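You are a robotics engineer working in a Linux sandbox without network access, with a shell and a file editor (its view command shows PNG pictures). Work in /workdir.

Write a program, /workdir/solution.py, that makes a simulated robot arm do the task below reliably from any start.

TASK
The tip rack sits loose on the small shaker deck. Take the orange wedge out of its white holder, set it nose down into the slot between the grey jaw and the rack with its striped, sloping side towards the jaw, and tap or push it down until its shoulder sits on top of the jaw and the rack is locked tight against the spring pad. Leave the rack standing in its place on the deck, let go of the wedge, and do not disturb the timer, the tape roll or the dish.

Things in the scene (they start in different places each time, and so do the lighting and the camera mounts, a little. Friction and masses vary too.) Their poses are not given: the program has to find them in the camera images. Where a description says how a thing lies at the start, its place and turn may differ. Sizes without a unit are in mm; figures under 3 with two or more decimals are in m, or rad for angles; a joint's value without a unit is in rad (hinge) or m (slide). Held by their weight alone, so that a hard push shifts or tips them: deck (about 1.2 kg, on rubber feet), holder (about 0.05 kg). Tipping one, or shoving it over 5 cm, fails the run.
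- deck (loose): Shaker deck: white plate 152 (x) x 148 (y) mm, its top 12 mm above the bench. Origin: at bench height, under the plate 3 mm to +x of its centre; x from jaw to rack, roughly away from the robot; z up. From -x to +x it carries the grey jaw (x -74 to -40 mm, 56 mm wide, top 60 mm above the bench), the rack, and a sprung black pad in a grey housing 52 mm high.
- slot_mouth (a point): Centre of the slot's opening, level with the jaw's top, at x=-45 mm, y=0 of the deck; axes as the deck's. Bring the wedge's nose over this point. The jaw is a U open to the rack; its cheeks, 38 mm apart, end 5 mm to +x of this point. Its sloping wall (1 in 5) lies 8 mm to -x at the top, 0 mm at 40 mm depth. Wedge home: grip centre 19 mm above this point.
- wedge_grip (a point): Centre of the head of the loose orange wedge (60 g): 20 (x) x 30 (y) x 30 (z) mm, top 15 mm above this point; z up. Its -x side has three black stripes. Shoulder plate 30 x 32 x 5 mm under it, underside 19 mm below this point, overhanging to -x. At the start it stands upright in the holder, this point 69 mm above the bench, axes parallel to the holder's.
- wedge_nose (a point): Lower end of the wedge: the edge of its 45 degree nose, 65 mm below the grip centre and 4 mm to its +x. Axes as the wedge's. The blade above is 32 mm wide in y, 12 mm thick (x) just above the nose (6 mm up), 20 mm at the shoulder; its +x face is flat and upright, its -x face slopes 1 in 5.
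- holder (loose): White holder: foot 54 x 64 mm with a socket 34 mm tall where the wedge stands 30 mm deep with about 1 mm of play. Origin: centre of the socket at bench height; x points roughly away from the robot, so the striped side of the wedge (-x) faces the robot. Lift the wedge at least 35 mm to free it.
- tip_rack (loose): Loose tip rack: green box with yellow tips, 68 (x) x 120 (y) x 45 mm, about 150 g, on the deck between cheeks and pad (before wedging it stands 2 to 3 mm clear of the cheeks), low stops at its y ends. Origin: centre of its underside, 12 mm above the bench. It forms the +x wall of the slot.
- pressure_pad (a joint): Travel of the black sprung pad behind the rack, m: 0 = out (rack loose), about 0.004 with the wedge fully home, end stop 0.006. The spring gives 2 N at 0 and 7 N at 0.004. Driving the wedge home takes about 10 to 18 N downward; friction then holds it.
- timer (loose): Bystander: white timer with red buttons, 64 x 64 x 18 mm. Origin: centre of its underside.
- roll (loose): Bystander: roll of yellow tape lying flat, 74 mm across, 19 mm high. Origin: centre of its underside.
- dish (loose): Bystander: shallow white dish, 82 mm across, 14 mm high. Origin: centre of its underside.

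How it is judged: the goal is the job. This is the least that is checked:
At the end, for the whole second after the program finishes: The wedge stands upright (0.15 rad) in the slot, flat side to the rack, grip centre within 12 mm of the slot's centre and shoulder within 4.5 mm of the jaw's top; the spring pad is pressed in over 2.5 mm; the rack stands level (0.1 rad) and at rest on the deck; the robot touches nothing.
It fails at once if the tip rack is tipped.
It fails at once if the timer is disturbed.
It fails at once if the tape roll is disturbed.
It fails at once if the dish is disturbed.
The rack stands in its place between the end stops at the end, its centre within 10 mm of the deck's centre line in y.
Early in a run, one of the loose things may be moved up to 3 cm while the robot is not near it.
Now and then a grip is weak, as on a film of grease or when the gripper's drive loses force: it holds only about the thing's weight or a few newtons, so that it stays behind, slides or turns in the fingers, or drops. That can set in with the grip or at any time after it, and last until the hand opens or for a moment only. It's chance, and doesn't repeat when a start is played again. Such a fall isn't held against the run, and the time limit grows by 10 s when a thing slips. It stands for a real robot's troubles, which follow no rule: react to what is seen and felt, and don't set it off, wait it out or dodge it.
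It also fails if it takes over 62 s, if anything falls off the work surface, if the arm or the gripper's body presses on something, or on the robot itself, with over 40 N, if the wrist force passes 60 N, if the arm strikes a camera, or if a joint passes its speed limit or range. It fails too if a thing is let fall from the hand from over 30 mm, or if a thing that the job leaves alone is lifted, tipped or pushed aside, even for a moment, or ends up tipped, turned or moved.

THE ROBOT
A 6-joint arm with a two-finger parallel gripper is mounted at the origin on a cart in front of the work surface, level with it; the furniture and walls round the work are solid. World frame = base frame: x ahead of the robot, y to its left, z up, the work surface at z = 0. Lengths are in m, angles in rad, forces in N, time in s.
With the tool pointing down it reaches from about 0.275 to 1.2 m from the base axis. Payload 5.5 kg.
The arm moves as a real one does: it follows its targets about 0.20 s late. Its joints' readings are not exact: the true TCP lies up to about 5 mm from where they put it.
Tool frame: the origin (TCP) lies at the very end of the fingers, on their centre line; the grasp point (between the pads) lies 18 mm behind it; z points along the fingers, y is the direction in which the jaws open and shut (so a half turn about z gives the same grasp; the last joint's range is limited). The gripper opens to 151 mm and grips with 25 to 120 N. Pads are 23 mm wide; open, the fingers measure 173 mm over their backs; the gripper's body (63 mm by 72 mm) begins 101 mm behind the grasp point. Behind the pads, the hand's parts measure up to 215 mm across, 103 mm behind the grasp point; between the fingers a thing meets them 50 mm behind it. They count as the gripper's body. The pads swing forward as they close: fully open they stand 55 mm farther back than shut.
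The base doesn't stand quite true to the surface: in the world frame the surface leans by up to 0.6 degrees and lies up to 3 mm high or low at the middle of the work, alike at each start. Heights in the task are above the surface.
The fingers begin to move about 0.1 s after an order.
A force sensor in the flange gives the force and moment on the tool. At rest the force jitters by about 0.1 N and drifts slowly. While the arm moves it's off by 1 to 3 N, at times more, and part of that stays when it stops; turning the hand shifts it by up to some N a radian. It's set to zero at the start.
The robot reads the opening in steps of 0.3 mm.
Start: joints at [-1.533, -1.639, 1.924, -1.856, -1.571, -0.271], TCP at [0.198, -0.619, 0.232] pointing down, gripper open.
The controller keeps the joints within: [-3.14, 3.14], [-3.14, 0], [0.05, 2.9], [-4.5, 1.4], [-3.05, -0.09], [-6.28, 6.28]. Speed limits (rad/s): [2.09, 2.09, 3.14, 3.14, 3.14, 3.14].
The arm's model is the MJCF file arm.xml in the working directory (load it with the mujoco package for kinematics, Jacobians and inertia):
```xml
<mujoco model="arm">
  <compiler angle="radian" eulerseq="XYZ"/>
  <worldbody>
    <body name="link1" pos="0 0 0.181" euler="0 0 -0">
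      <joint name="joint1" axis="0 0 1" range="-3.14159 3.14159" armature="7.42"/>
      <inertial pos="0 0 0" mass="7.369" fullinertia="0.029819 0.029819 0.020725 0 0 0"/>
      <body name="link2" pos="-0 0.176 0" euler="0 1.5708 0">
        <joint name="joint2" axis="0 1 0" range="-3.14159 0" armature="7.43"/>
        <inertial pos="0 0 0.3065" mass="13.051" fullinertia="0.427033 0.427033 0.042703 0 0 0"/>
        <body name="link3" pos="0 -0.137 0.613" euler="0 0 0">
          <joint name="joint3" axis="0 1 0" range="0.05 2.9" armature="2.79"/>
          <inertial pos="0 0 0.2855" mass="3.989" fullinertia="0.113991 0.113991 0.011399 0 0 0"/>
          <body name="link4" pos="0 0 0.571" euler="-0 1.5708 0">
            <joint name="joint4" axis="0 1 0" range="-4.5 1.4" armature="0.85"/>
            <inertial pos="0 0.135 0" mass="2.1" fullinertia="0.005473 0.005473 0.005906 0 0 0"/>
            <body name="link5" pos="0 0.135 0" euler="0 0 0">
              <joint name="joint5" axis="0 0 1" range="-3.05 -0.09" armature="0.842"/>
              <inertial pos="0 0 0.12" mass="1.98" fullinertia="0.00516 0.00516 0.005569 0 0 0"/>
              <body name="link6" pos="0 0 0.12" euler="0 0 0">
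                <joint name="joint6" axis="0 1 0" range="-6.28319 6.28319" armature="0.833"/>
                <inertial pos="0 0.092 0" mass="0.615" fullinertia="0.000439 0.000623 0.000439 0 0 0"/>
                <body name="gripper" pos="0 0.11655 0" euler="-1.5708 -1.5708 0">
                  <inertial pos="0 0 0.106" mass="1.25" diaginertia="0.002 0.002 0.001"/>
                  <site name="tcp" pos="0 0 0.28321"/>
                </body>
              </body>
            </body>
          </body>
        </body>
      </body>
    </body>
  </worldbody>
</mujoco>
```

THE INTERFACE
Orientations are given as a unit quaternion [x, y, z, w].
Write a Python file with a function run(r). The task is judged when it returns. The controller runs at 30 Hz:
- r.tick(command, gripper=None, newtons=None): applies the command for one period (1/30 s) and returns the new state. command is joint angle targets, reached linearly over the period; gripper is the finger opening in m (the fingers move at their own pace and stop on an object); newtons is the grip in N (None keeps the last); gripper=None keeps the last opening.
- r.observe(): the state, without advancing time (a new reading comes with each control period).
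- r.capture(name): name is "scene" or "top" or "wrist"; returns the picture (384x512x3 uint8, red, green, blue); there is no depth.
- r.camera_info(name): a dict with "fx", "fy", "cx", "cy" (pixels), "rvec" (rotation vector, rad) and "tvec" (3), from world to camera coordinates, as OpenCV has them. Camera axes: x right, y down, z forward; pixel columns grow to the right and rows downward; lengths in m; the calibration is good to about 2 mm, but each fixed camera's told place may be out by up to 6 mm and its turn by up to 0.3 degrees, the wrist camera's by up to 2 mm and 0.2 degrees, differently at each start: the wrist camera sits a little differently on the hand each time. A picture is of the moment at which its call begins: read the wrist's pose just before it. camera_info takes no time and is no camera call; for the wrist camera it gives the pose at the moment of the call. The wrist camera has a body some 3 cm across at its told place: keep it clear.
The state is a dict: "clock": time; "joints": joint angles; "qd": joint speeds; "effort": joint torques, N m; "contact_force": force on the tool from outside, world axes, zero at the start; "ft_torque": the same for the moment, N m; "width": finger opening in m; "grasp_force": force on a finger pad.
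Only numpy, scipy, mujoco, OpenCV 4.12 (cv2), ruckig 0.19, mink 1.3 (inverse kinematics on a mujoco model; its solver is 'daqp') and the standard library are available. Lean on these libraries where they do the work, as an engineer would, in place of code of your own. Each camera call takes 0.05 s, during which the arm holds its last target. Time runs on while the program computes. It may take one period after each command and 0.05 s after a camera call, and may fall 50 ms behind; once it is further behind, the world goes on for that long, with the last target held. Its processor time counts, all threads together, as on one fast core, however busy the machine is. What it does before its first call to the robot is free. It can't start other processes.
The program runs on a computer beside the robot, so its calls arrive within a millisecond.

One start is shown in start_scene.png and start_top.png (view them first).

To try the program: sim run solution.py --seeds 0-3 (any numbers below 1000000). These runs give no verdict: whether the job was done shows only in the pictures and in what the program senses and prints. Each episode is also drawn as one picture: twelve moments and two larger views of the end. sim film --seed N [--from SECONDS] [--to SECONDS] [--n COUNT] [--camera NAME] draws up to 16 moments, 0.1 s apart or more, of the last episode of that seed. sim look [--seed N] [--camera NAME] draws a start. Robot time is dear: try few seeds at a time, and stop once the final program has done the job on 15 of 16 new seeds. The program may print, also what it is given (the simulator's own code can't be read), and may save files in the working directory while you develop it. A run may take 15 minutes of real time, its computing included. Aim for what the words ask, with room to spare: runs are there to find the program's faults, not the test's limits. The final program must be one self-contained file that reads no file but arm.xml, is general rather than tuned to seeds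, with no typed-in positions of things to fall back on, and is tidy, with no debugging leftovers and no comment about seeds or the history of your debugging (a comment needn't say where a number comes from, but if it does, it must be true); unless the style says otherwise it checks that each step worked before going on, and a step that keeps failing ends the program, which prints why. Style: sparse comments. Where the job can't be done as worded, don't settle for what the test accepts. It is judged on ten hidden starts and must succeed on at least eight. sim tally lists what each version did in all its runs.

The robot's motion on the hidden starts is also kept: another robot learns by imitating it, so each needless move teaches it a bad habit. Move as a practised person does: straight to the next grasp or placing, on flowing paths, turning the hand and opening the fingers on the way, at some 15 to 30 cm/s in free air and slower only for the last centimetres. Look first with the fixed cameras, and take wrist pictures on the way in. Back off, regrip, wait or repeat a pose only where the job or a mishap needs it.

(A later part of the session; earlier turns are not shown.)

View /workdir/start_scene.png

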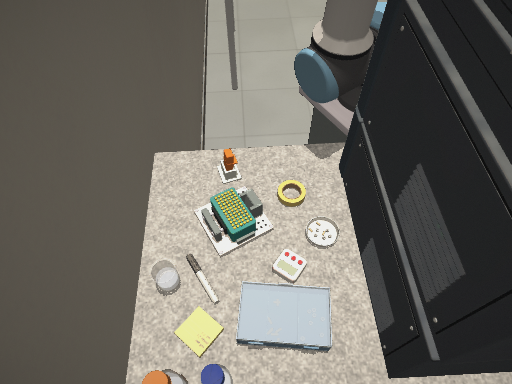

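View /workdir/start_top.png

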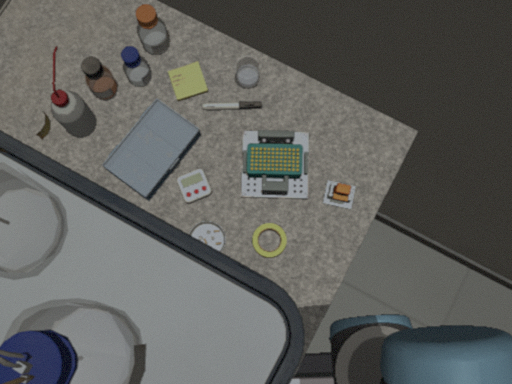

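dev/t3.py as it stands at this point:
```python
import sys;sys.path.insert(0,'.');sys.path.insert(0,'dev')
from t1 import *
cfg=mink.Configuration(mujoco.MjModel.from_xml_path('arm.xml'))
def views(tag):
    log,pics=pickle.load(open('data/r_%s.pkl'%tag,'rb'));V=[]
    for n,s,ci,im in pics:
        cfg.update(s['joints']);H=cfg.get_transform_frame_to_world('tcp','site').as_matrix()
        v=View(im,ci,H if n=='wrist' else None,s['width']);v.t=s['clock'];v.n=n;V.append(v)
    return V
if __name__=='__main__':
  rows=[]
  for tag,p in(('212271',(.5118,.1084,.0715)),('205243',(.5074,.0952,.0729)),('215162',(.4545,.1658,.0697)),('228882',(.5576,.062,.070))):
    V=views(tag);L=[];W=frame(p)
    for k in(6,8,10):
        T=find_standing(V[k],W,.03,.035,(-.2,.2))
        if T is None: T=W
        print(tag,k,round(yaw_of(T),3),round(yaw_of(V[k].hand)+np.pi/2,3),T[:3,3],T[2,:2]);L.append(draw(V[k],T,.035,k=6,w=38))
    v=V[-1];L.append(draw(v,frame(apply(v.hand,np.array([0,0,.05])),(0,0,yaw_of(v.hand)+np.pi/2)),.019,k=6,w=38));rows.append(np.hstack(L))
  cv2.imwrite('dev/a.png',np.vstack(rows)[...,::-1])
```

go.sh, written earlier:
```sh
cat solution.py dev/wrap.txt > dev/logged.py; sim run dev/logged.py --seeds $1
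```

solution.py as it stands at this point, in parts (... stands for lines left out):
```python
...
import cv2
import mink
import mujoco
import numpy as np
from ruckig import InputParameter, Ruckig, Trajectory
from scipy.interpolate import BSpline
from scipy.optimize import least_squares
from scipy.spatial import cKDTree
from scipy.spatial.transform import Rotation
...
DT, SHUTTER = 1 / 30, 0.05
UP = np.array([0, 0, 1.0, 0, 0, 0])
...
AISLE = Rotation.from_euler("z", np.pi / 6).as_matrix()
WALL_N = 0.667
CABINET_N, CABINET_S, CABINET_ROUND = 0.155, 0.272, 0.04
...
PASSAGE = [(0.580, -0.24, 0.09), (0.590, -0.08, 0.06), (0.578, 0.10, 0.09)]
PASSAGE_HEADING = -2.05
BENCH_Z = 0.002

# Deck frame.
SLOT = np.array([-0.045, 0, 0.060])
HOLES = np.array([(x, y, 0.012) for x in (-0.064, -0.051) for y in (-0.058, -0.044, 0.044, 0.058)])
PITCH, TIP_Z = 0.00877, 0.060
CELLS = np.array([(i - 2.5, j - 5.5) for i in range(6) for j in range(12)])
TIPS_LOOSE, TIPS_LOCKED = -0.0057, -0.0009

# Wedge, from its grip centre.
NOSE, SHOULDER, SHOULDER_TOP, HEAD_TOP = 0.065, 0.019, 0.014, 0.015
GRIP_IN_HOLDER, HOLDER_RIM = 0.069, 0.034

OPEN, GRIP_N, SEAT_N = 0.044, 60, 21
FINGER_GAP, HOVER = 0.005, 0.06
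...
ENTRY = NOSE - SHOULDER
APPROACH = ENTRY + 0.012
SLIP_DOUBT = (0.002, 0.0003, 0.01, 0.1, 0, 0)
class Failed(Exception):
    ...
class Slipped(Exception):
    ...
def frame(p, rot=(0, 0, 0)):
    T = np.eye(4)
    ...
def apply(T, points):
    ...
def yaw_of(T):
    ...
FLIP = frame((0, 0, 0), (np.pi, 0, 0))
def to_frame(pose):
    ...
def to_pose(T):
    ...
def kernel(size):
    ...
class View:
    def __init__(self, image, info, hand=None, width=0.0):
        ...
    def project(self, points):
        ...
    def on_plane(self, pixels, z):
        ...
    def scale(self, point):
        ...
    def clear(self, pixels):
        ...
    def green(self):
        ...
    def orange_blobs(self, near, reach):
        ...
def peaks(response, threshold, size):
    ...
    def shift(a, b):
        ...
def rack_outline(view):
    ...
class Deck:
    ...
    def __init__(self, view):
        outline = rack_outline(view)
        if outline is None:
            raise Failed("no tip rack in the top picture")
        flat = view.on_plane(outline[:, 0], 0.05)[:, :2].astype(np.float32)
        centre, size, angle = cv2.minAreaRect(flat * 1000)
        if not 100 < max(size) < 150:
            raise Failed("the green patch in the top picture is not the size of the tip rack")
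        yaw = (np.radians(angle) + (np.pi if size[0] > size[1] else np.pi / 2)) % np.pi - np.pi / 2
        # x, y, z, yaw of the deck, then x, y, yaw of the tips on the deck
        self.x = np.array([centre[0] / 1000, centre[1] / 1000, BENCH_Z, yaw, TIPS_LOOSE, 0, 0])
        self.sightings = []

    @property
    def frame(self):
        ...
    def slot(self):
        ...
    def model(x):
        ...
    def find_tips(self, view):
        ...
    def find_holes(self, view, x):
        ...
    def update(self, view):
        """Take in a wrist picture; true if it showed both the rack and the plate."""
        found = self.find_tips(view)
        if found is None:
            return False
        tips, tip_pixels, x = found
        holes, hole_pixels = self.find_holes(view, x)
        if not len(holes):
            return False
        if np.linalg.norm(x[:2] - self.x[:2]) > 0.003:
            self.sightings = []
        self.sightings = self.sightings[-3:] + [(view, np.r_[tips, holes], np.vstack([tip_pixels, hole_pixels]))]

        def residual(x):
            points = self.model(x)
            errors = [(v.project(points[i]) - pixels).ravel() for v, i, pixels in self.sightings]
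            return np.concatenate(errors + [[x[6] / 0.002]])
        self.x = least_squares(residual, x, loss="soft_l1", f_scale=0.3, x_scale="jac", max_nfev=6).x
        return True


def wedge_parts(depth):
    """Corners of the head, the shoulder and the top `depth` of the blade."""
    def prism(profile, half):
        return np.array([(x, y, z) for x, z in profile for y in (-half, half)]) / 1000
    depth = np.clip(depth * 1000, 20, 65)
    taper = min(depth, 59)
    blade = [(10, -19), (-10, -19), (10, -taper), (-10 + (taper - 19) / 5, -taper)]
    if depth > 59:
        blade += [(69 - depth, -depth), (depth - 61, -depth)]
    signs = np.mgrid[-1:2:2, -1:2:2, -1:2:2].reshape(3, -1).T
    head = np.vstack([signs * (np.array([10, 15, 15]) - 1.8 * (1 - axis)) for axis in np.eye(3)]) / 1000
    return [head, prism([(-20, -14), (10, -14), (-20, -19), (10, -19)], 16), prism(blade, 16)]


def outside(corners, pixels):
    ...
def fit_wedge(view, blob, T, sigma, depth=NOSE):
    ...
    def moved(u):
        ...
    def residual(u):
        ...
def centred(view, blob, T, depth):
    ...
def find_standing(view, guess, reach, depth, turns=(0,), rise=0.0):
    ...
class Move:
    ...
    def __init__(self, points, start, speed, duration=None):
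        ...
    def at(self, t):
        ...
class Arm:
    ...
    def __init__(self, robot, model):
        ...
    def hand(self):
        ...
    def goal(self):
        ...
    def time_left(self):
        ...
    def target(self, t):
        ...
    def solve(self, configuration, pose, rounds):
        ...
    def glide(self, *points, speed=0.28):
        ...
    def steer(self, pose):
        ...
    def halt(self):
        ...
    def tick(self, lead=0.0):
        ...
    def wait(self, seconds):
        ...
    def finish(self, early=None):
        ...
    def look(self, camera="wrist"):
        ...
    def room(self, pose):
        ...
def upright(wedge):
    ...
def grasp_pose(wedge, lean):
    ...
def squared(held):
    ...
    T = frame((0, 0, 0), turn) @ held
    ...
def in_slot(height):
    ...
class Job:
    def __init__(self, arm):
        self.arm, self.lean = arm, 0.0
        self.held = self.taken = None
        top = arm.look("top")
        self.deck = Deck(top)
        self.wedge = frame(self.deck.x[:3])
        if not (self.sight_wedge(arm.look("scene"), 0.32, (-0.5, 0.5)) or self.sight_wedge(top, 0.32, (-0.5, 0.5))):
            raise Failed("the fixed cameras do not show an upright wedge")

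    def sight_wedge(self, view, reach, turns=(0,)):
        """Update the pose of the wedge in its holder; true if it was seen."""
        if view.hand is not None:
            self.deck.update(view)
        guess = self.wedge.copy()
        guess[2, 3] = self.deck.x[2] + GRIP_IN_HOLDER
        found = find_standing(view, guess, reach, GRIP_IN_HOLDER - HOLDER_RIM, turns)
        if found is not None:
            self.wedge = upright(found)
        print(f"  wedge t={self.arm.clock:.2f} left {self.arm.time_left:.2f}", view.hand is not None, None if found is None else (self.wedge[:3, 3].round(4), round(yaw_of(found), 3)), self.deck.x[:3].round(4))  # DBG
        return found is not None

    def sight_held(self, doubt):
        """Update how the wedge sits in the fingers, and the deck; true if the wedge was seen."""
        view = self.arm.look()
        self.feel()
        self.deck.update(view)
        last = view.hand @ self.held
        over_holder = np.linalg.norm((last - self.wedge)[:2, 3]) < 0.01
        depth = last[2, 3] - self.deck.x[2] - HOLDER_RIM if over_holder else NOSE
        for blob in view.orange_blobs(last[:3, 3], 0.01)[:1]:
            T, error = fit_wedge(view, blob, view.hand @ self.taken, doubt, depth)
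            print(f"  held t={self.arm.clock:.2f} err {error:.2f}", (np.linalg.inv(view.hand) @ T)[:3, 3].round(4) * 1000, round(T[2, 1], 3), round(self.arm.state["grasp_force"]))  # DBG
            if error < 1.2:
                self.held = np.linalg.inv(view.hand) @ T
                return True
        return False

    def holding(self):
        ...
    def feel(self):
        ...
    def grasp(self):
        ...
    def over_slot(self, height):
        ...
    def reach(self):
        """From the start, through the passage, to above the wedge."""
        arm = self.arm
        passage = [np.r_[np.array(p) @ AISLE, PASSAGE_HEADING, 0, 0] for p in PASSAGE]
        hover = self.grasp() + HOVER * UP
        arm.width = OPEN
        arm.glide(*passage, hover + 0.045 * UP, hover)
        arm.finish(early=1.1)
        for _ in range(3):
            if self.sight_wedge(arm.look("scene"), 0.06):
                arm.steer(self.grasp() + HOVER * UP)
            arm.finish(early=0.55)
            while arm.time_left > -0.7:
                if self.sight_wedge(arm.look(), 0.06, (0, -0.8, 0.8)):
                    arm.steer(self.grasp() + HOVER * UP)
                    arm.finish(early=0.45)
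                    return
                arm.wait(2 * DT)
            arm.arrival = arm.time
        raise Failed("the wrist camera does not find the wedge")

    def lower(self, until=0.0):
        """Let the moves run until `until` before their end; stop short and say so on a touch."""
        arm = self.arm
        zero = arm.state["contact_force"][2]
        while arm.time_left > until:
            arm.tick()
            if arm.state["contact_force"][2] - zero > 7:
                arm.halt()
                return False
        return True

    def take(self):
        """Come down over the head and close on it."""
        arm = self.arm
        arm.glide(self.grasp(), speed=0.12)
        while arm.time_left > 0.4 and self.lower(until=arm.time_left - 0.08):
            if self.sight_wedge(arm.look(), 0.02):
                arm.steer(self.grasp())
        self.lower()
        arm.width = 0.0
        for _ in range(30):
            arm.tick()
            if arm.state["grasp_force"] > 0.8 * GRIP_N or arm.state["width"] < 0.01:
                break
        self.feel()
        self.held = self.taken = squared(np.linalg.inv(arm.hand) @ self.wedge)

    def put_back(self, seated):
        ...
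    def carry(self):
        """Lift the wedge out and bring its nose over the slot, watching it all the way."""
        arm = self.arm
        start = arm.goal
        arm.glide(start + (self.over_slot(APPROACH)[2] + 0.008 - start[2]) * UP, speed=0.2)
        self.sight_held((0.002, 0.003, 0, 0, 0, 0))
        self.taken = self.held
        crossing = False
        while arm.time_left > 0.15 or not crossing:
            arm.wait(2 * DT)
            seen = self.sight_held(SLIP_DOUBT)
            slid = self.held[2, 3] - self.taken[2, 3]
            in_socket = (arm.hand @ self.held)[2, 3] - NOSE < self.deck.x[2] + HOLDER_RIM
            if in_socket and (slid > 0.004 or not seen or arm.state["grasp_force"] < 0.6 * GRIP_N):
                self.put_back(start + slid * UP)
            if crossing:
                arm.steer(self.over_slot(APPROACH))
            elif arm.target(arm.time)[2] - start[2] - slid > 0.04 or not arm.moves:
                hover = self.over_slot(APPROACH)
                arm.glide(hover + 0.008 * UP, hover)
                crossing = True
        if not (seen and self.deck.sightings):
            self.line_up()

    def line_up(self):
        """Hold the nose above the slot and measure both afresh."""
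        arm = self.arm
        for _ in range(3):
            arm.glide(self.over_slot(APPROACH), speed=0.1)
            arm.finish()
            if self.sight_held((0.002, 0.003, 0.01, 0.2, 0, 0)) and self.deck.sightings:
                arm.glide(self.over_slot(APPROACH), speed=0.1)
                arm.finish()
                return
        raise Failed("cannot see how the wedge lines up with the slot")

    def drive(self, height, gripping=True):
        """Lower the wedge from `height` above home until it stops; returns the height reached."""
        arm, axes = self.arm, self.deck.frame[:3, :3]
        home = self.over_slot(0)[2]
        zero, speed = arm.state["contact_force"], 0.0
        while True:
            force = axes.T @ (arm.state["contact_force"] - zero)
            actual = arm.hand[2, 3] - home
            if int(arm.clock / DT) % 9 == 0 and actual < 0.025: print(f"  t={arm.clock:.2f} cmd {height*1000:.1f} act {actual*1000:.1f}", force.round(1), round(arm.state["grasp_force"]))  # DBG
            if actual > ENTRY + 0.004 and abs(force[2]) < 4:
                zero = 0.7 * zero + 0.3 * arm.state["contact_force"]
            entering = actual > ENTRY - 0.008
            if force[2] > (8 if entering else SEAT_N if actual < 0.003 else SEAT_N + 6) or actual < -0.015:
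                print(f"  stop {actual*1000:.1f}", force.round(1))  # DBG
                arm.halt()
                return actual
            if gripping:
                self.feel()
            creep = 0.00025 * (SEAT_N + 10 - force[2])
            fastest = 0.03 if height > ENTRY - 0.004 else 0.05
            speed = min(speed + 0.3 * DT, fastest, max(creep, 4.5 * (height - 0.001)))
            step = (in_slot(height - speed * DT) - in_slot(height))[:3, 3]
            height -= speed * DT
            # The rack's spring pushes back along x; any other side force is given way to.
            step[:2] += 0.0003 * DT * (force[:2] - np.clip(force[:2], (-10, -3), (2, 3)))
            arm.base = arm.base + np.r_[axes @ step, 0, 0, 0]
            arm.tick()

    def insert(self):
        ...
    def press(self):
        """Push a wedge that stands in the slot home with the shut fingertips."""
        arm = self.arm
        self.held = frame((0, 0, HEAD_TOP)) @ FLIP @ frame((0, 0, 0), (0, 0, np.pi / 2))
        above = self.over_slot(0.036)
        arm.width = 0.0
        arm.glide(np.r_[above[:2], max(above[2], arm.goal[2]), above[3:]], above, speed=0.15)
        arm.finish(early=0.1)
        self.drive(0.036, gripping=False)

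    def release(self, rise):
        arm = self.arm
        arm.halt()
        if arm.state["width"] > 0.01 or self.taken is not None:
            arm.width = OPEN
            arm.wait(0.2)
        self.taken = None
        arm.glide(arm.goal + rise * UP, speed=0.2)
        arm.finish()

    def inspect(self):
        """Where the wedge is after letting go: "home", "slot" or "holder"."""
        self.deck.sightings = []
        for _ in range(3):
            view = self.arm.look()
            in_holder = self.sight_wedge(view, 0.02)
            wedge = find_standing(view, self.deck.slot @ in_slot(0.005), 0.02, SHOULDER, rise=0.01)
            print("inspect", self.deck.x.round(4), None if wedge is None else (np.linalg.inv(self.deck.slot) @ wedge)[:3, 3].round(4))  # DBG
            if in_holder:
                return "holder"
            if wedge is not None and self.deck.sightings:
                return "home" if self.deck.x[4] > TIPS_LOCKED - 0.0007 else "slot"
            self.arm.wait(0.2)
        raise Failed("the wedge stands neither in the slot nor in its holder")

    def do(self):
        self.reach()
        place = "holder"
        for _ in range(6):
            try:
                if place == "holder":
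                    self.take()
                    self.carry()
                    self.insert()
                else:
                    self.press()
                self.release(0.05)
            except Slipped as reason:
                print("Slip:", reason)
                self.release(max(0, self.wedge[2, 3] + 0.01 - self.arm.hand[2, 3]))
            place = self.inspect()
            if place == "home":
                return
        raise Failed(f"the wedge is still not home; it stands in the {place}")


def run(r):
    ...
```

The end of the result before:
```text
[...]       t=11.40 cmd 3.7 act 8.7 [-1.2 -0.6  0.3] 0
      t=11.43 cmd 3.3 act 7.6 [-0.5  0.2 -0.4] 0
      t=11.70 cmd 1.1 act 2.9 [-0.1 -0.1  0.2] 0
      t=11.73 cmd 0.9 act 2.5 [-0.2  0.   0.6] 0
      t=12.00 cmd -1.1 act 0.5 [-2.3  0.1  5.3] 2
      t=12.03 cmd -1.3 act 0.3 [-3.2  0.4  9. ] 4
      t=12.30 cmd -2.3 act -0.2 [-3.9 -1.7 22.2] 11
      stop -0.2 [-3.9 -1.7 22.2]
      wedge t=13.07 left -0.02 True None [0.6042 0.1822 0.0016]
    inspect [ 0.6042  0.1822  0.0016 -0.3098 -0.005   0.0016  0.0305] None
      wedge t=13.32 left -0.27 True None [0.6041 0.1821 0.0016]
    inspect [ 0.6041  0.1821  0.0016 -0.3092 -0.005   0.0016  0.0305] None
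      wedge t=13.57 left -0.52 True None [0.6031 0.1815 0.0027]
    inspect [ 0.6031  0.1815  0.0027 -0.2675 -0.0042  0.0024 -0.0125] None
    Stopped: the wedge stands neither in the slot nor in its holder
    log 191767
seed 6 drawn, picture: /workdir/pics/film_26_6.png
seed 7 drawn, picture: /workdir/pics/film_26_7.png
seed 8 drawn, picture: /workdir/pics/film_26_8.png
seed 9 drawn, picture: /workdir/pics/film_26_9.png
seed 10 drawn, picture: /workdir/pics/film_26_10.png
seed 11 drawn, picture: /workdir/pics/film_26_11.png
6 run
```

```bash
cd /workdir; cat > dev/t5.py <<'E'
import sys;sys.path.insert(0,'.');sys.path.insert(0,'dev')
from t3 import *
L=[]
for tag in sys.argv[1:]:
    V=views(tag);D=Deck(V[0]);big=[v for v in V if v.n=='wrist']
    for i,v in enumerate(big):
        post=i>5 and v.width>.03 and big[i-1].t<v.t-.2 and v.t>8
        if post: D.sightings=[]
        ok=D.update(v)
        if v.t>5.9: print(tag,round(v.t,2),ok,D.x*1000,(D.sightings[-1][1][D.sightings[-1][1]>71]-72) if ok else '')
        if post or (i+1<len(big) and big[i+1].t>v.t+2 and v.t<8):
            k=3;c=v.project(apply(D.frame,np.array([-.02,0,.03]))).astype(int)-(80,100);im=cv2.warpAffine(v.image,np.array([[k,0,-c[0]*k],[0,k,-c[1]*k]],float),(480,600),flags=cv2.INTER_CUBIC)
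            for p in (v.project(D.model(D.x))-c)*k: cv2.circle(im,tuple(p.round().astype(int)),1,(255,0,0),-1)
            if ok:
              for p in (D.sightings[-1][2]-c)*k: cv2.circle(im,tuple(p.round().astype(int)),7,(0,0,255),1)
            L.append(im)
L=L[:8]
while len(L)%4:L.append(L[0]*0)
cv2.imwrite('dev/a.png',np.vstack([np.hstack(L[i:i+4]) for i in range(0,len(L),4)])[...,::-1])
E
python dev/t5.py 182646 176488 191767
```

View /workdir/dev/a.png

```text
182646 5.92 True [ 588.4926   66.7585    3.8287 -159.0258   -5.9144    1.1836    0.1497] [0 1 3 4 5 7]
182646 6.07 True [ 588.46     66.6854    3.7719 -159.253    -5.8902    1.2354    0.1863] [0 1 3 4 5 7]
182646 6.22 True [ 588.4928   66.6337    3.4581 -159.3158   -5.8095    1.2771    0.1196] [0 1 3 4 5 7]
182646 6.37 True [ 588.5033   66.5226    3.2067 -159.4582   -5.7606    1.3173    0.0902] [0 1 3 4 5 7]
182646 6.52 True [ 588.4747   66.3976    3.2421 -159.6547   -5.779     1.2738    0.0577] [0 1 4 5]
182646 9.77 True [ 586.299    66.0893    3.7851 -161.5874    0.7337    1.2186    0.1706] [0 1 3 4 5]
176488 5.97 False [622.0704   2.1174   4.7586 -71.7405  -5.1328   0.5273   0.0956] 
176488 6.12 False [622.0704   2.1174   4.7586 -71.7405  -5.1328   0.5273   0.0956] 
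176488 6.27 True [622.4187   2.0843   4.5302 -72.2261  -5.3045   0.4601   0.0415] [0 1 2 3 5 6 7]
176488 6.42 True [622.4023   2.0458   4.5263 -72.1346  -5.3021   0.4336   0.0758] [0 1 2 3 4 5 6 7]
176488 6.57 True [622.3637   2.0219   4.4852 -72.2874  -5.2972   0.4359   0.0677] [0 1 2 3 4 5 6 7]
176488 6.72 True [622.3557   1.9321   4.7371 -72.8538  -5.3667   0.4256   0.0406] [0 1 4 5]
176488 10.03 True [620.8712   2.2004   3.9853 -72.3118  -0.1085   0.4337  -0.1056] [0 1 3 4 5 7]
191767 5.97 True [ 599.0239  183.422     1.277  -278.5579   -5.7156    1.7073   -0.0006] [0 1 4 5]
191767 6.12 True [ 599.5869  183.4314    1.1558 -278.7386   -5.4748    1.8156   -0.004 ] [0 1 4 5]
191767 6.27 False [ 599.5869  183.4314    1.1558 -278.7386   -5.4748    1.8156   -0.004 ] 
191767 6.42 False [ 599.5869  183.4314    1.1558 -278.7386   -5.4748    1.8156   -0.004 ] 
191767 6.57 True [ 601.7336  185.1015   -3.8039 -278.1095   -4.9897    3.0766    1.8501] [0 1 4 5]
191767 6.72 True [ 601.4839  184.7519   -2.5425 -282.5903   -4.6664    2.6113    5.6628] [0 1 4 5]
191767 6.87 True [ 601.4156  184.4884   -0.8502 -273.0884   -5.0547    1.6809   -6.1012] [0 1 4 5]
191767 9.85 True [ 604.0148  182.1895    1.5885 -304.5298   -4.9519    1.5729   30.5334] [0 1 4 5]
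191767 13.1 True [ 603.2919  181.6793    2.1901 -263.1801   -4.3654    2.3059  -15.5397] [0 1 4 5]
191767 13.35 True [ 603.0392  181.9727    2.2067 -316.4022   -4.1082    1.8534   37.3248] [0 1 4 5]
191767 13.6 True [ 601.8915  181.3158    2.2624 -282.4325   -3.141     2.9449    3.7012] [0 1 4 5]
```

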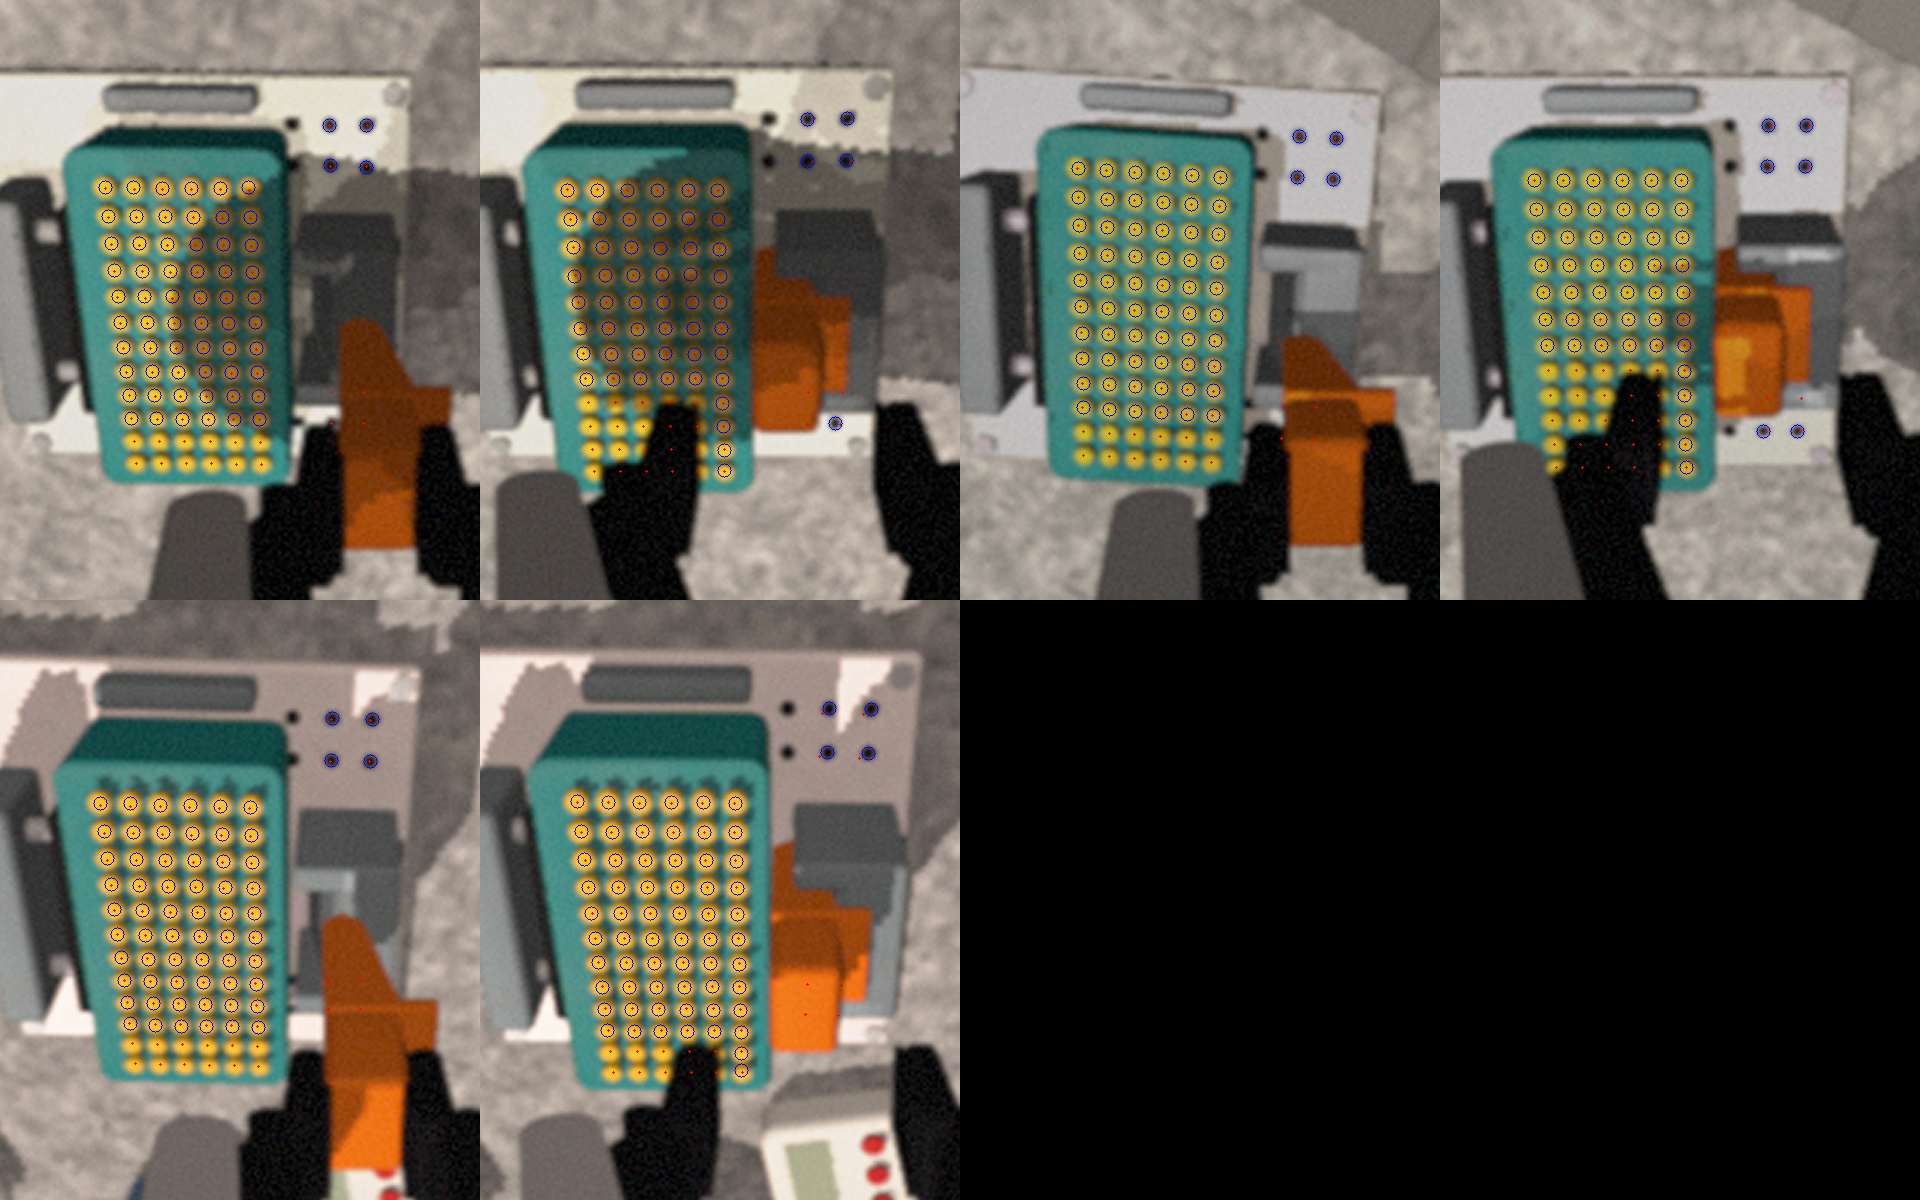

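```bash
cd /workdir; python - <<'E'
s=open('solution.py').read()
a=s.index('        def residual(x):\n            points');b=s.index('def wedge_parts')
s=s[:a]+'''        def residual(x, weight):
            points = self.model(x)
            errors = [(v.project(points[i]) - pixels).ravel() for v, i, pixels in self.sightings]
            return np.concatenate(errors + [[x[6] / 0.002]]) * weight
        fit = least_squares(residual, x, method="lm", ftol=1e-3, args=(1,))
        weight = 1 / np.hypot(1, fit.fun / 0.5)
        fit = least_squares(residual, fit.x, method="lm", ftol=1e-3, args=(weight,))
        self.x = fit.x
        return True


'''+s[b:]
open('solution.py','w').write(s)
E
python dev/t5.py 182646 176488 191767 239801 172070 242588 | grep -v ' [56]\.[0-4]'
```

```text
182646 5.92 True [ 588.4924   66.7574    3.8274 -159.0179   -5.9135    1.185     0.154 ] [0 1 3 4 5 7]
182646 6.52 True [ 588.4742   66.3965    3.2429 -159.6527   -5.7791    1.274     0.0583] [0 1 4 5]
182646 9.77 True [ 588.4131   65.8852    3.4839 -160.626    -1.3429    1.2009    0.0117] [0 1 3 4 5]
176488 5.97 False [622.299    2.2132   4.7404 -71.5722  -5.3481   0.4182   0.0592] 
176488 6.57 True [622.3635   2.0226   4.4834 -72.2881  -5.2963   0.4372   0.0696] [0 1 2 3 4 5 6 7]
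176488 6.72 True [622.356    1.9317   4.735  -72.8612  -5.3654   0.4269   0.0408] [0 1 4 5]
176488 10.03 True [622.0727   2.0378   4.3238 -72.6264  -1.3729   0.4145  -0.0166] [0 1 3 4 5 7]
191767 5.97 True [ 599.0848  183.5664    1.0553 -277.8679   -5.6667    1.7116    0.0016] [0 1 4 5]
191767 6.57 True [ 601.0193  185.0471   -2.4941 -277.4351   -4.6362    2.5308    0.0055] [0 1 4 5]
191767 6.72 True [ 601.5085  184.8765   -2.4151 -278.1467   -4.7097    2.4168    0.0129] [0 1 4 5]
191767 6.87 True [ 601.428   183.9381   -0.4728 -279.5579   -5.3187    1.9276    0.0167] [0 1 4 5]
191767 9.85 True [ 600.3839  182.7765    2.9878 -278.1384   -1.4125    1.4724    0.0004] [0 1 4 5]
191767 13.1 True [ 600.4254  183.1429    2.1267 -278.143    -1.1962    1.6335   -0.0014] [0 1 4 5]
191767 13.35 True [ 600.4682  183.1433    2.1332 -278.2926   -1.2156    1.6164   -0.0071] [0 1 4 5]
191767 13.6 True [ 600.4964  183.1461    2.1419 -278.4419   -1.226     1.6036   -0.0066] [0 1 4 5]
239801 9.93 True [610.2062 177.0403   3.0162 173.486   -1.1997  -0.5833  -0.0015] [0 1 3 4 5 7]
172070 5.97 False [646.9013  83.6531   0.6875 181.9092  -4.7946   1.2116   0.0115] 
172070 9.58 True [646.2149  80.6238   3.1602 170.0545  -1.2728   1.6356   0.0357] [0 1 3 4 5 7]
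242588 5.98 True [ 641.1615  106.2229    2.2703 -206.3534   -5.8231   -1.7069    0.0164] [0 1 4 5 7]
242588 9.62 True [ 641.1795  105.6012    1.4563 -207.5373   -1.2905   -1.656     0.0448] [0 1 3 4 5 7]
```

```bash
cd /workdir; cat > dev/t6.py <<'E'
import sys;sys.path.insert(0,'.');sys.path.insert(0,'dev')
from t3 import *
for tag in sys.argv[1:]:
    V=views(tag);D=Deck(V[0]);big=[v for v in V if v.n=='wrist']
    for i,v in enumerate(big):
        D.sightings=[];f=D.find_tips(v)
        ok=D.update(v);vel=(v.hand-big[i-1].hand)[:3,3]/(v.t-big[i-1].t)
        r=0
        if ok: _,n,p=D.sightings[-1];r=np.abs(v.project(D.model(D.x)[n])-p)
        print(tag,round(v.t,2),ok,f and len(f[0]),(D.x[:6]*1000).round(1),(vel*1000).round(),np.round([np.mean(r),np.max(r)],2))
E
python dev/t6.py 191767 172070
```

```text
191767 3.85 False None [ 584.8  183.3    2.  -288.3   -5.7    0. ] [15. 11. -0.] [0. 0.]
191767 4.0 False None [ 584.8  183.3    2.  -288.3   -5.7    0. ] [-106.  232.    1.] [0. 0.]
191767 4.12 False None [ 584.8  183.3    2.  -288.3   -5.7    0. ] [-85. 183. -37.] [0. 0.]
191767 4.23 False None [ 584.8  183.3    2.  -288.3   -5.7    0. ] [-48. 116. -74.] [0. 0.]
191767 4.35 True 68 [ 598.5  183.7    0.9 -275.9   -5.9    1.5] [ -15.   58. -102.] [0.11 1.58]
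191767 4.47 False None [ 598.5  183.7    0.9 -275.9   -5.9    1.5] [  -2.   22. -115.] [0. 0.]
191767 5.22 False None [ 598.5  183.7    0.9 -275.9   -5.9    1.5] [  2.  -0. -59.] [0. 0.]
191767 5.37 False None [ 598.5  183.7    0.9 -275.9   -5.9    1.5] [-1.  0.  1.] [0. 0.]
191767 5.52 False None [ 598.5  183.7    0.9 -275.9   -5.9    1.5] [-4.  1. 32.] [0. 0.]
191767 5.67 False None [ 598.5  183.7    0.9 -275.9   -5.9    1.5] [  1.  -0. 104.] [0. 0.]
191767 5.82 False None [ 598.5  183.7    0.9 -275.9   -5.9    1.5] [  3.  -0. 151.] [0. 0.]
191767 5.97 True 69 [ 599.   182.8    2.9 -278.4   -5.9    1.4] [ 24.   4. 130.] [0.12 1.74]
191767 6.12 True 68 [ 599.8  182.5    2.3 -281.    -5.9    1.5] [83. 15. 65.] [0.11 1.57]
191767 6.27 False None [ 599.8  182.5    2.3 -281.    -5.9    1.5] [161.  29.  18.] [0. 0.]
191767 6.42 False None [ 599.8  182.5    2.3 -281.    -5.9    1.5] [227.  40.   2.] [0. 0.]
191767 6.57 True 62 [ 601.8  182.8    2.  -283.5   -5.8    1.6] [238.  43.  -5.] [0.13 1.17]
191767 6.72 True 60 [ 601.5  182.8    2.4 -282.9   -6.     1.5] [189.  37. -11.] [0.07 0.36]
191767 6.87 True 60 [ 601.1  182.7    2.5 -281.1   -6.     1.4] [118.  25. -28.] [0.07 0.23]
191767 9.85 True 62 [ 600.4  182.8    3.  -278.1   -1.4    1.5] [ 6. -0. -4.] [0.07 1.2 ]
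191767 13.1 True 48 [ 600.5  183.1    2.7 -279.4   -1.3    1.6] [ 1. -0.  6.] [0.06 0.21]
191767 13.35 True 48 [ 600.6  183.1    2.2 -279.3   -1.3    1.6] [-1. -0. 16.] [0.06 0.19]
191767 13.6 True 48 [ 600.6  183.1    2.4 -279.4   -1.3    1.6] [-0. -0.  1.] [0.06 0.17]
172070 3.25 False None [645.5  84.2   2.  176.8  -5.7   0. ] [16. 20. -3.] [0. 0.]
172070 3.4 False None [645.5  84.2   2.  176.8  -5.7   0. ] [-76. 251.  43.] [0. 0.]
172070 3.55 False None [645.5  84.2   2.  176.8  -5.7   0. ] [-61. 192. -24.] [0. 0.]
172070 3.67 False None [645.5  84.2   2.  176.8  -5.7   0. ] [-33.  98. -71.] [0. 0.]
172070 3.78 False None [645.5  84.2   2.  176.8  -5.7   0. ] [-13.  28. -65.] [0. 0.]
172070 3.9 False None [645.5  84.2   2.  176.8  -5.7   0. ] [ -1. -14. -71.] [0. 0.]
172070 4.02 False None [645.5  84.2   2.  176.8  -5.7   0. ] [  2. -20. -96.] [0. 0.]
172070 4.77 False 45 [645.5  84.2   2.  176.8  -5.7   0. ] [  1.  -3. -56.] [0. 0.]
172070 4.92 False 45 [645.5  84.2   2.  176.8  -5.7   0. ] [-1.  1.  1.] [0. 0.]
172070 5.07 False 45 [645.5  84.2   2.  176.8  -5.7   0. ] [-4.  1. 32.] [0. 0.]
172070 5.22 False 39 [645.5  84.2   2.  176.8  -5.7   0. ] [  1.  -0. 104.] [0. 0.]
172070 5.37 False 33 [645.5  84.2   2.  176.8  -5.7   0. ] [  3.   0. 151.] [0. 0.]
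172070 5.52 False 27 [645.5  84.2   2.  176.8  -5.7   0. ] [ 20.   8. 131.] [0. 0.]
172070 5.67 False 27 [645.5  84.2   2.  176.8  -5.7   0. ] [67. 33. 65.] [0. 0.]
172070 5.82 True 26 [646.9  83.7   0.7 181.9  -4.8   1.2] [128.  61.  19.] [0.13 0.32]
172070 5.97 False None [646.9  83.7   0.7 181.9  -4.8   1.2] [174.  83.   2.] [0. 0.]
172070 6.12 True 32 [646.7  81.8   2.5 174.1  -5.2   1.6] [172.  80. -10.] [0.06 0.23]
172070 6.27 True 42 [646.6  81.2   2.9 172.4  -5.3   1.6] [124.  58. -17.] [0.05 0.17]
172070 9.58 True 47 [646.2  80.6   3.2 170.1  -1.3   1.6] [ 7.  2. -5.] [0.05 0.26]
```

```bash
cd /workdir; python - <<'E'
s=open('solution.py').read()
a=s.index('        if np.linalg.norm(x[:2] - self.x[:2])');b=s.index('def wedge_parts')
s=s[:a]+'''        numbers, pixels = np.r_[tips, holes], np.vstack([tip_pixels, hole_pixels])

        def residual(x, weight):
            return np.r_[(view.project(self.model(x)[numbers]) - pixels).ravel(), x[6] / 0.002] * weight
        fit = least_squares(residual, x, method="lm", ftol=1e-3, args=(1,))
        weight = 1 / np.hypot(1, fit.fun / 0.5)
        self.x = least_squares(residual, fit.x, method="lm", ftol=1e-3, args=(weight,)).x
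        return True


'''+s[b:]
s=s.replace("        self.sightings = []\n\n    @property","\n    @property")
s=s.replace("-0.0057, -0.0009","-0.0057, -0.0013").replace("TIPS_LOCKED - 0.0007","TIPS_LOCKED - 0.0006")
s=s.replace('''        if view.hand is not None:
            self.deck.update(view)
''','''        self.deck_seen = view.hand is not None and self.deck.update(view)
''').replace('''        self.feel()
        self.deck.update(view)
''','''        self.feel()
        self.deck_seen = self.deck.update(view)
''').replace("        self.arm, self.lean = arm, 0.0\n","        self.arm, self.lean, self.deck_seen = arm, 0.0, False\n")
s=s.replace("        self.deck.sightings = []\n","").replace("self.deck.sightings","self.deck_seen")
s=s.replace('''        if not (seen and self.deck_seen):
            self.line_up()
''','''        if not (seen and self.deck_seen):
            self.line_up()
''')
s=s.replace('''        for _ in range(3):
            if self.drive(APPROACH) < ENTRY - 0.008:
''','''        arm = self.arm
        for _ in range(3):
            # A last look while starting down, with the hand nearly still.
            arm.glide(self.over_slot(APPROACH - 0.003), speed=0.015)
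            arm.wait(4 * DT)
            self.sight_held(SLIP_DOUBT)
            arm.steer(self.over_slot(APPROACH - 0.003))
            if self.drive(APPROACH - 0.003) < ENTRY - 0.008:
''')
s=s.replace('''        if arm.state["width"] > 0.01 or self.taken is not None:
            arm.width = OPEN
            arm.wait(0.2)
        self.taken = None
''','''        arm.width = OPEN
        arm.wait(0.2)
''')
s=s.replace('''        self.drive(0.036, gripping=False)

    def release(self, rise):
        arm = self.arm
        arm.halt()
''','''        self.drive(0.036, gripping=False)
        arm.glide(arm.goal + 0.01 * UP)
        arm.wait(0.2)

    def release(self, rise):
        arm = self.arm
''').replace('''                print("Slip:", reason)
''','''                print("Slip:", reason)
                self.arm.halt()
''')
s=s.replace("if int(arm.clock / DT) % 9 == 0 and actual < 0.025: print","if False: print")
open('solution.py','w').write(s)
E
rm data/r_*; bash dev/go.sh 11-18 | sed 's/np.float64//;s/array//' > dev/out.txt; grep -v -e 'held.* \(59\|60\|61\)$' -e 'wedge t' dev/out.txt; grep -c None dev/out.txt
```

```text
seed 11: ran (11.85 s)
  peaks (forces smoothed over 0.04 s; joint_speed as a share of its limit): {'wrist_N': 27.91, 'joint_speed': 0.34}
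  printed:
      stop -1.6 [-8.8 -3.4 22.9]
    inspect [ 0.6004  0.1826  0.0032 -0.2782 -0.0015  0.0013 -0.    ] [0.0018 0.0009 0.0167]
    The wedge is home and the rack is locked.
    log 191767
seed 12: ran (11.63 s)
  peaks (forces smoothed over 0.04 s; joint_speed as a share of its limit): {'wrist_N': 29.18, 'joint_speed': 0.34}
  printed:
      stop -2.4 [-9.9 -3.1 23.9]
    inspect [ 0.5649  0.2148  0.0037 -0.1912 -0.0014 -0.0013  0.    ] [0.0015 0.0023 0.0114]
    The wedge is home and the rack is locked.
    log 185363
seed 13: ran (10.97 s)
  peaks (forces smoothed over 0.04 s; joint_speed as a share of its limit): {'wrist_N': 27.29, 'joint_speed': 0.34}
  printed:
      stop 1.0 [-7.6 -0.4 23.1]
    inspect [ 0.6377  0.0175  0.003  -0.1405 -0.0012  0.0016  0.    ] [0.0017 0.0007 0.0187]
    The wedge is home and the rack is locked.
    log 216729
seed 14: ran (11.22 s)
  peaks (forces smoothed over 0.04 s; joint_speed as a share of its limit): {'wrist_N': 26.12, 'joint_speed': 0.34}
  printed:
      stop -0.7 [-7.8 -0.1 22.1]
    inspect [ 0.5856  0.1541  0.0025  0.2191 -0.0013 -0.0001  0.0001] [ 0.0017 -0.      0.0187]
    The wedge is home and the rack is locked.
    log 202988
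seed 15: ran (11.62 s)
  peaks (forces smoothed over 0.04 s; joint_speed as a share of its limit): {'wrist_N': 27.75, 'joint_speed': 0.51}
  printed:
      stop -2.5 [-10.7  -3.3  23.4]
    inspect [ 0.5967  0.2228  0.0043 -0.271  -0.0015 -0.0019  0.    ] [0.0015 0.0019 0.014 ]
    The wedge is home and the rack is locked.
    log 175907
seed 16: ran (11.13 s)
  peaks (forces smoothed over 0.04 s; joint_speed as a share of its limit): {'wrist_N': 26.67, 'joint_speed': 0.34}
  printed:
      stop -0.7 [-8.8 -0.4 21.2]
    inspect [ 0.672   0.0935  0.0035 -0.0895 -0.0012 -0.0022  0.    ] [0.0017 0.0008 0.0161]
    The wedge is home and the rack is locked.
    log 184592
seed 17: ran (11.66 s, 0.06 s of it while the program computed)
  peaks (forces smoothed over 0.04 s; joint_speed as a share of its limit): {'wrist_N': 27.4, 'joint_speed': 0.34}
  printed:
      stop -1.4 [-8.8 -1.6 23.1]
    inspect [ 0.6717  0.0699  0.0035 -0.0795 -0.0012 -0.0007 -0.    ] [0.0018 0.0013 0.0151]
    The wedge is home and the rack is locked.
    log 213192
seed 18: ran (11.35 s)
  peaks (forces smoothed over 0.04 s; joint_speed as a share of its limit): {'wrist_N': 26.1, 'joint_speed': 0.39}
  printed:
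      stop -0.1 [-9.2 -2.3 21.1]
    inspect [ 0.6646  0.0987  0.004  -0.2504 -0.0013  0.0001 -0.    ] [0.0016 0.0013 0.0167]
    The wedge is home and the rack is locked.
    log 181629
seed 11 drawn, picture: /workdir/pics/film_34_11.png
seed 12 drawn, picture: /workdir/pics/film_34_12.png
seed 13 drawn, picture: /workdir/pics/film_34_13.png
seed 14 drawn, picture: /workdir/pics/film_34_14.png
seed 15 drawn, picture: /workdir/pics/film_34_15.png
seed 16 drawn, picture: /workdir/pics/film_34_16.png
seed 17 drawn, picture: /workdir/pics/film_34_17.png
seed 18 drawn, picture: /workdir/pics/film_34_18.png
8 run
21
```

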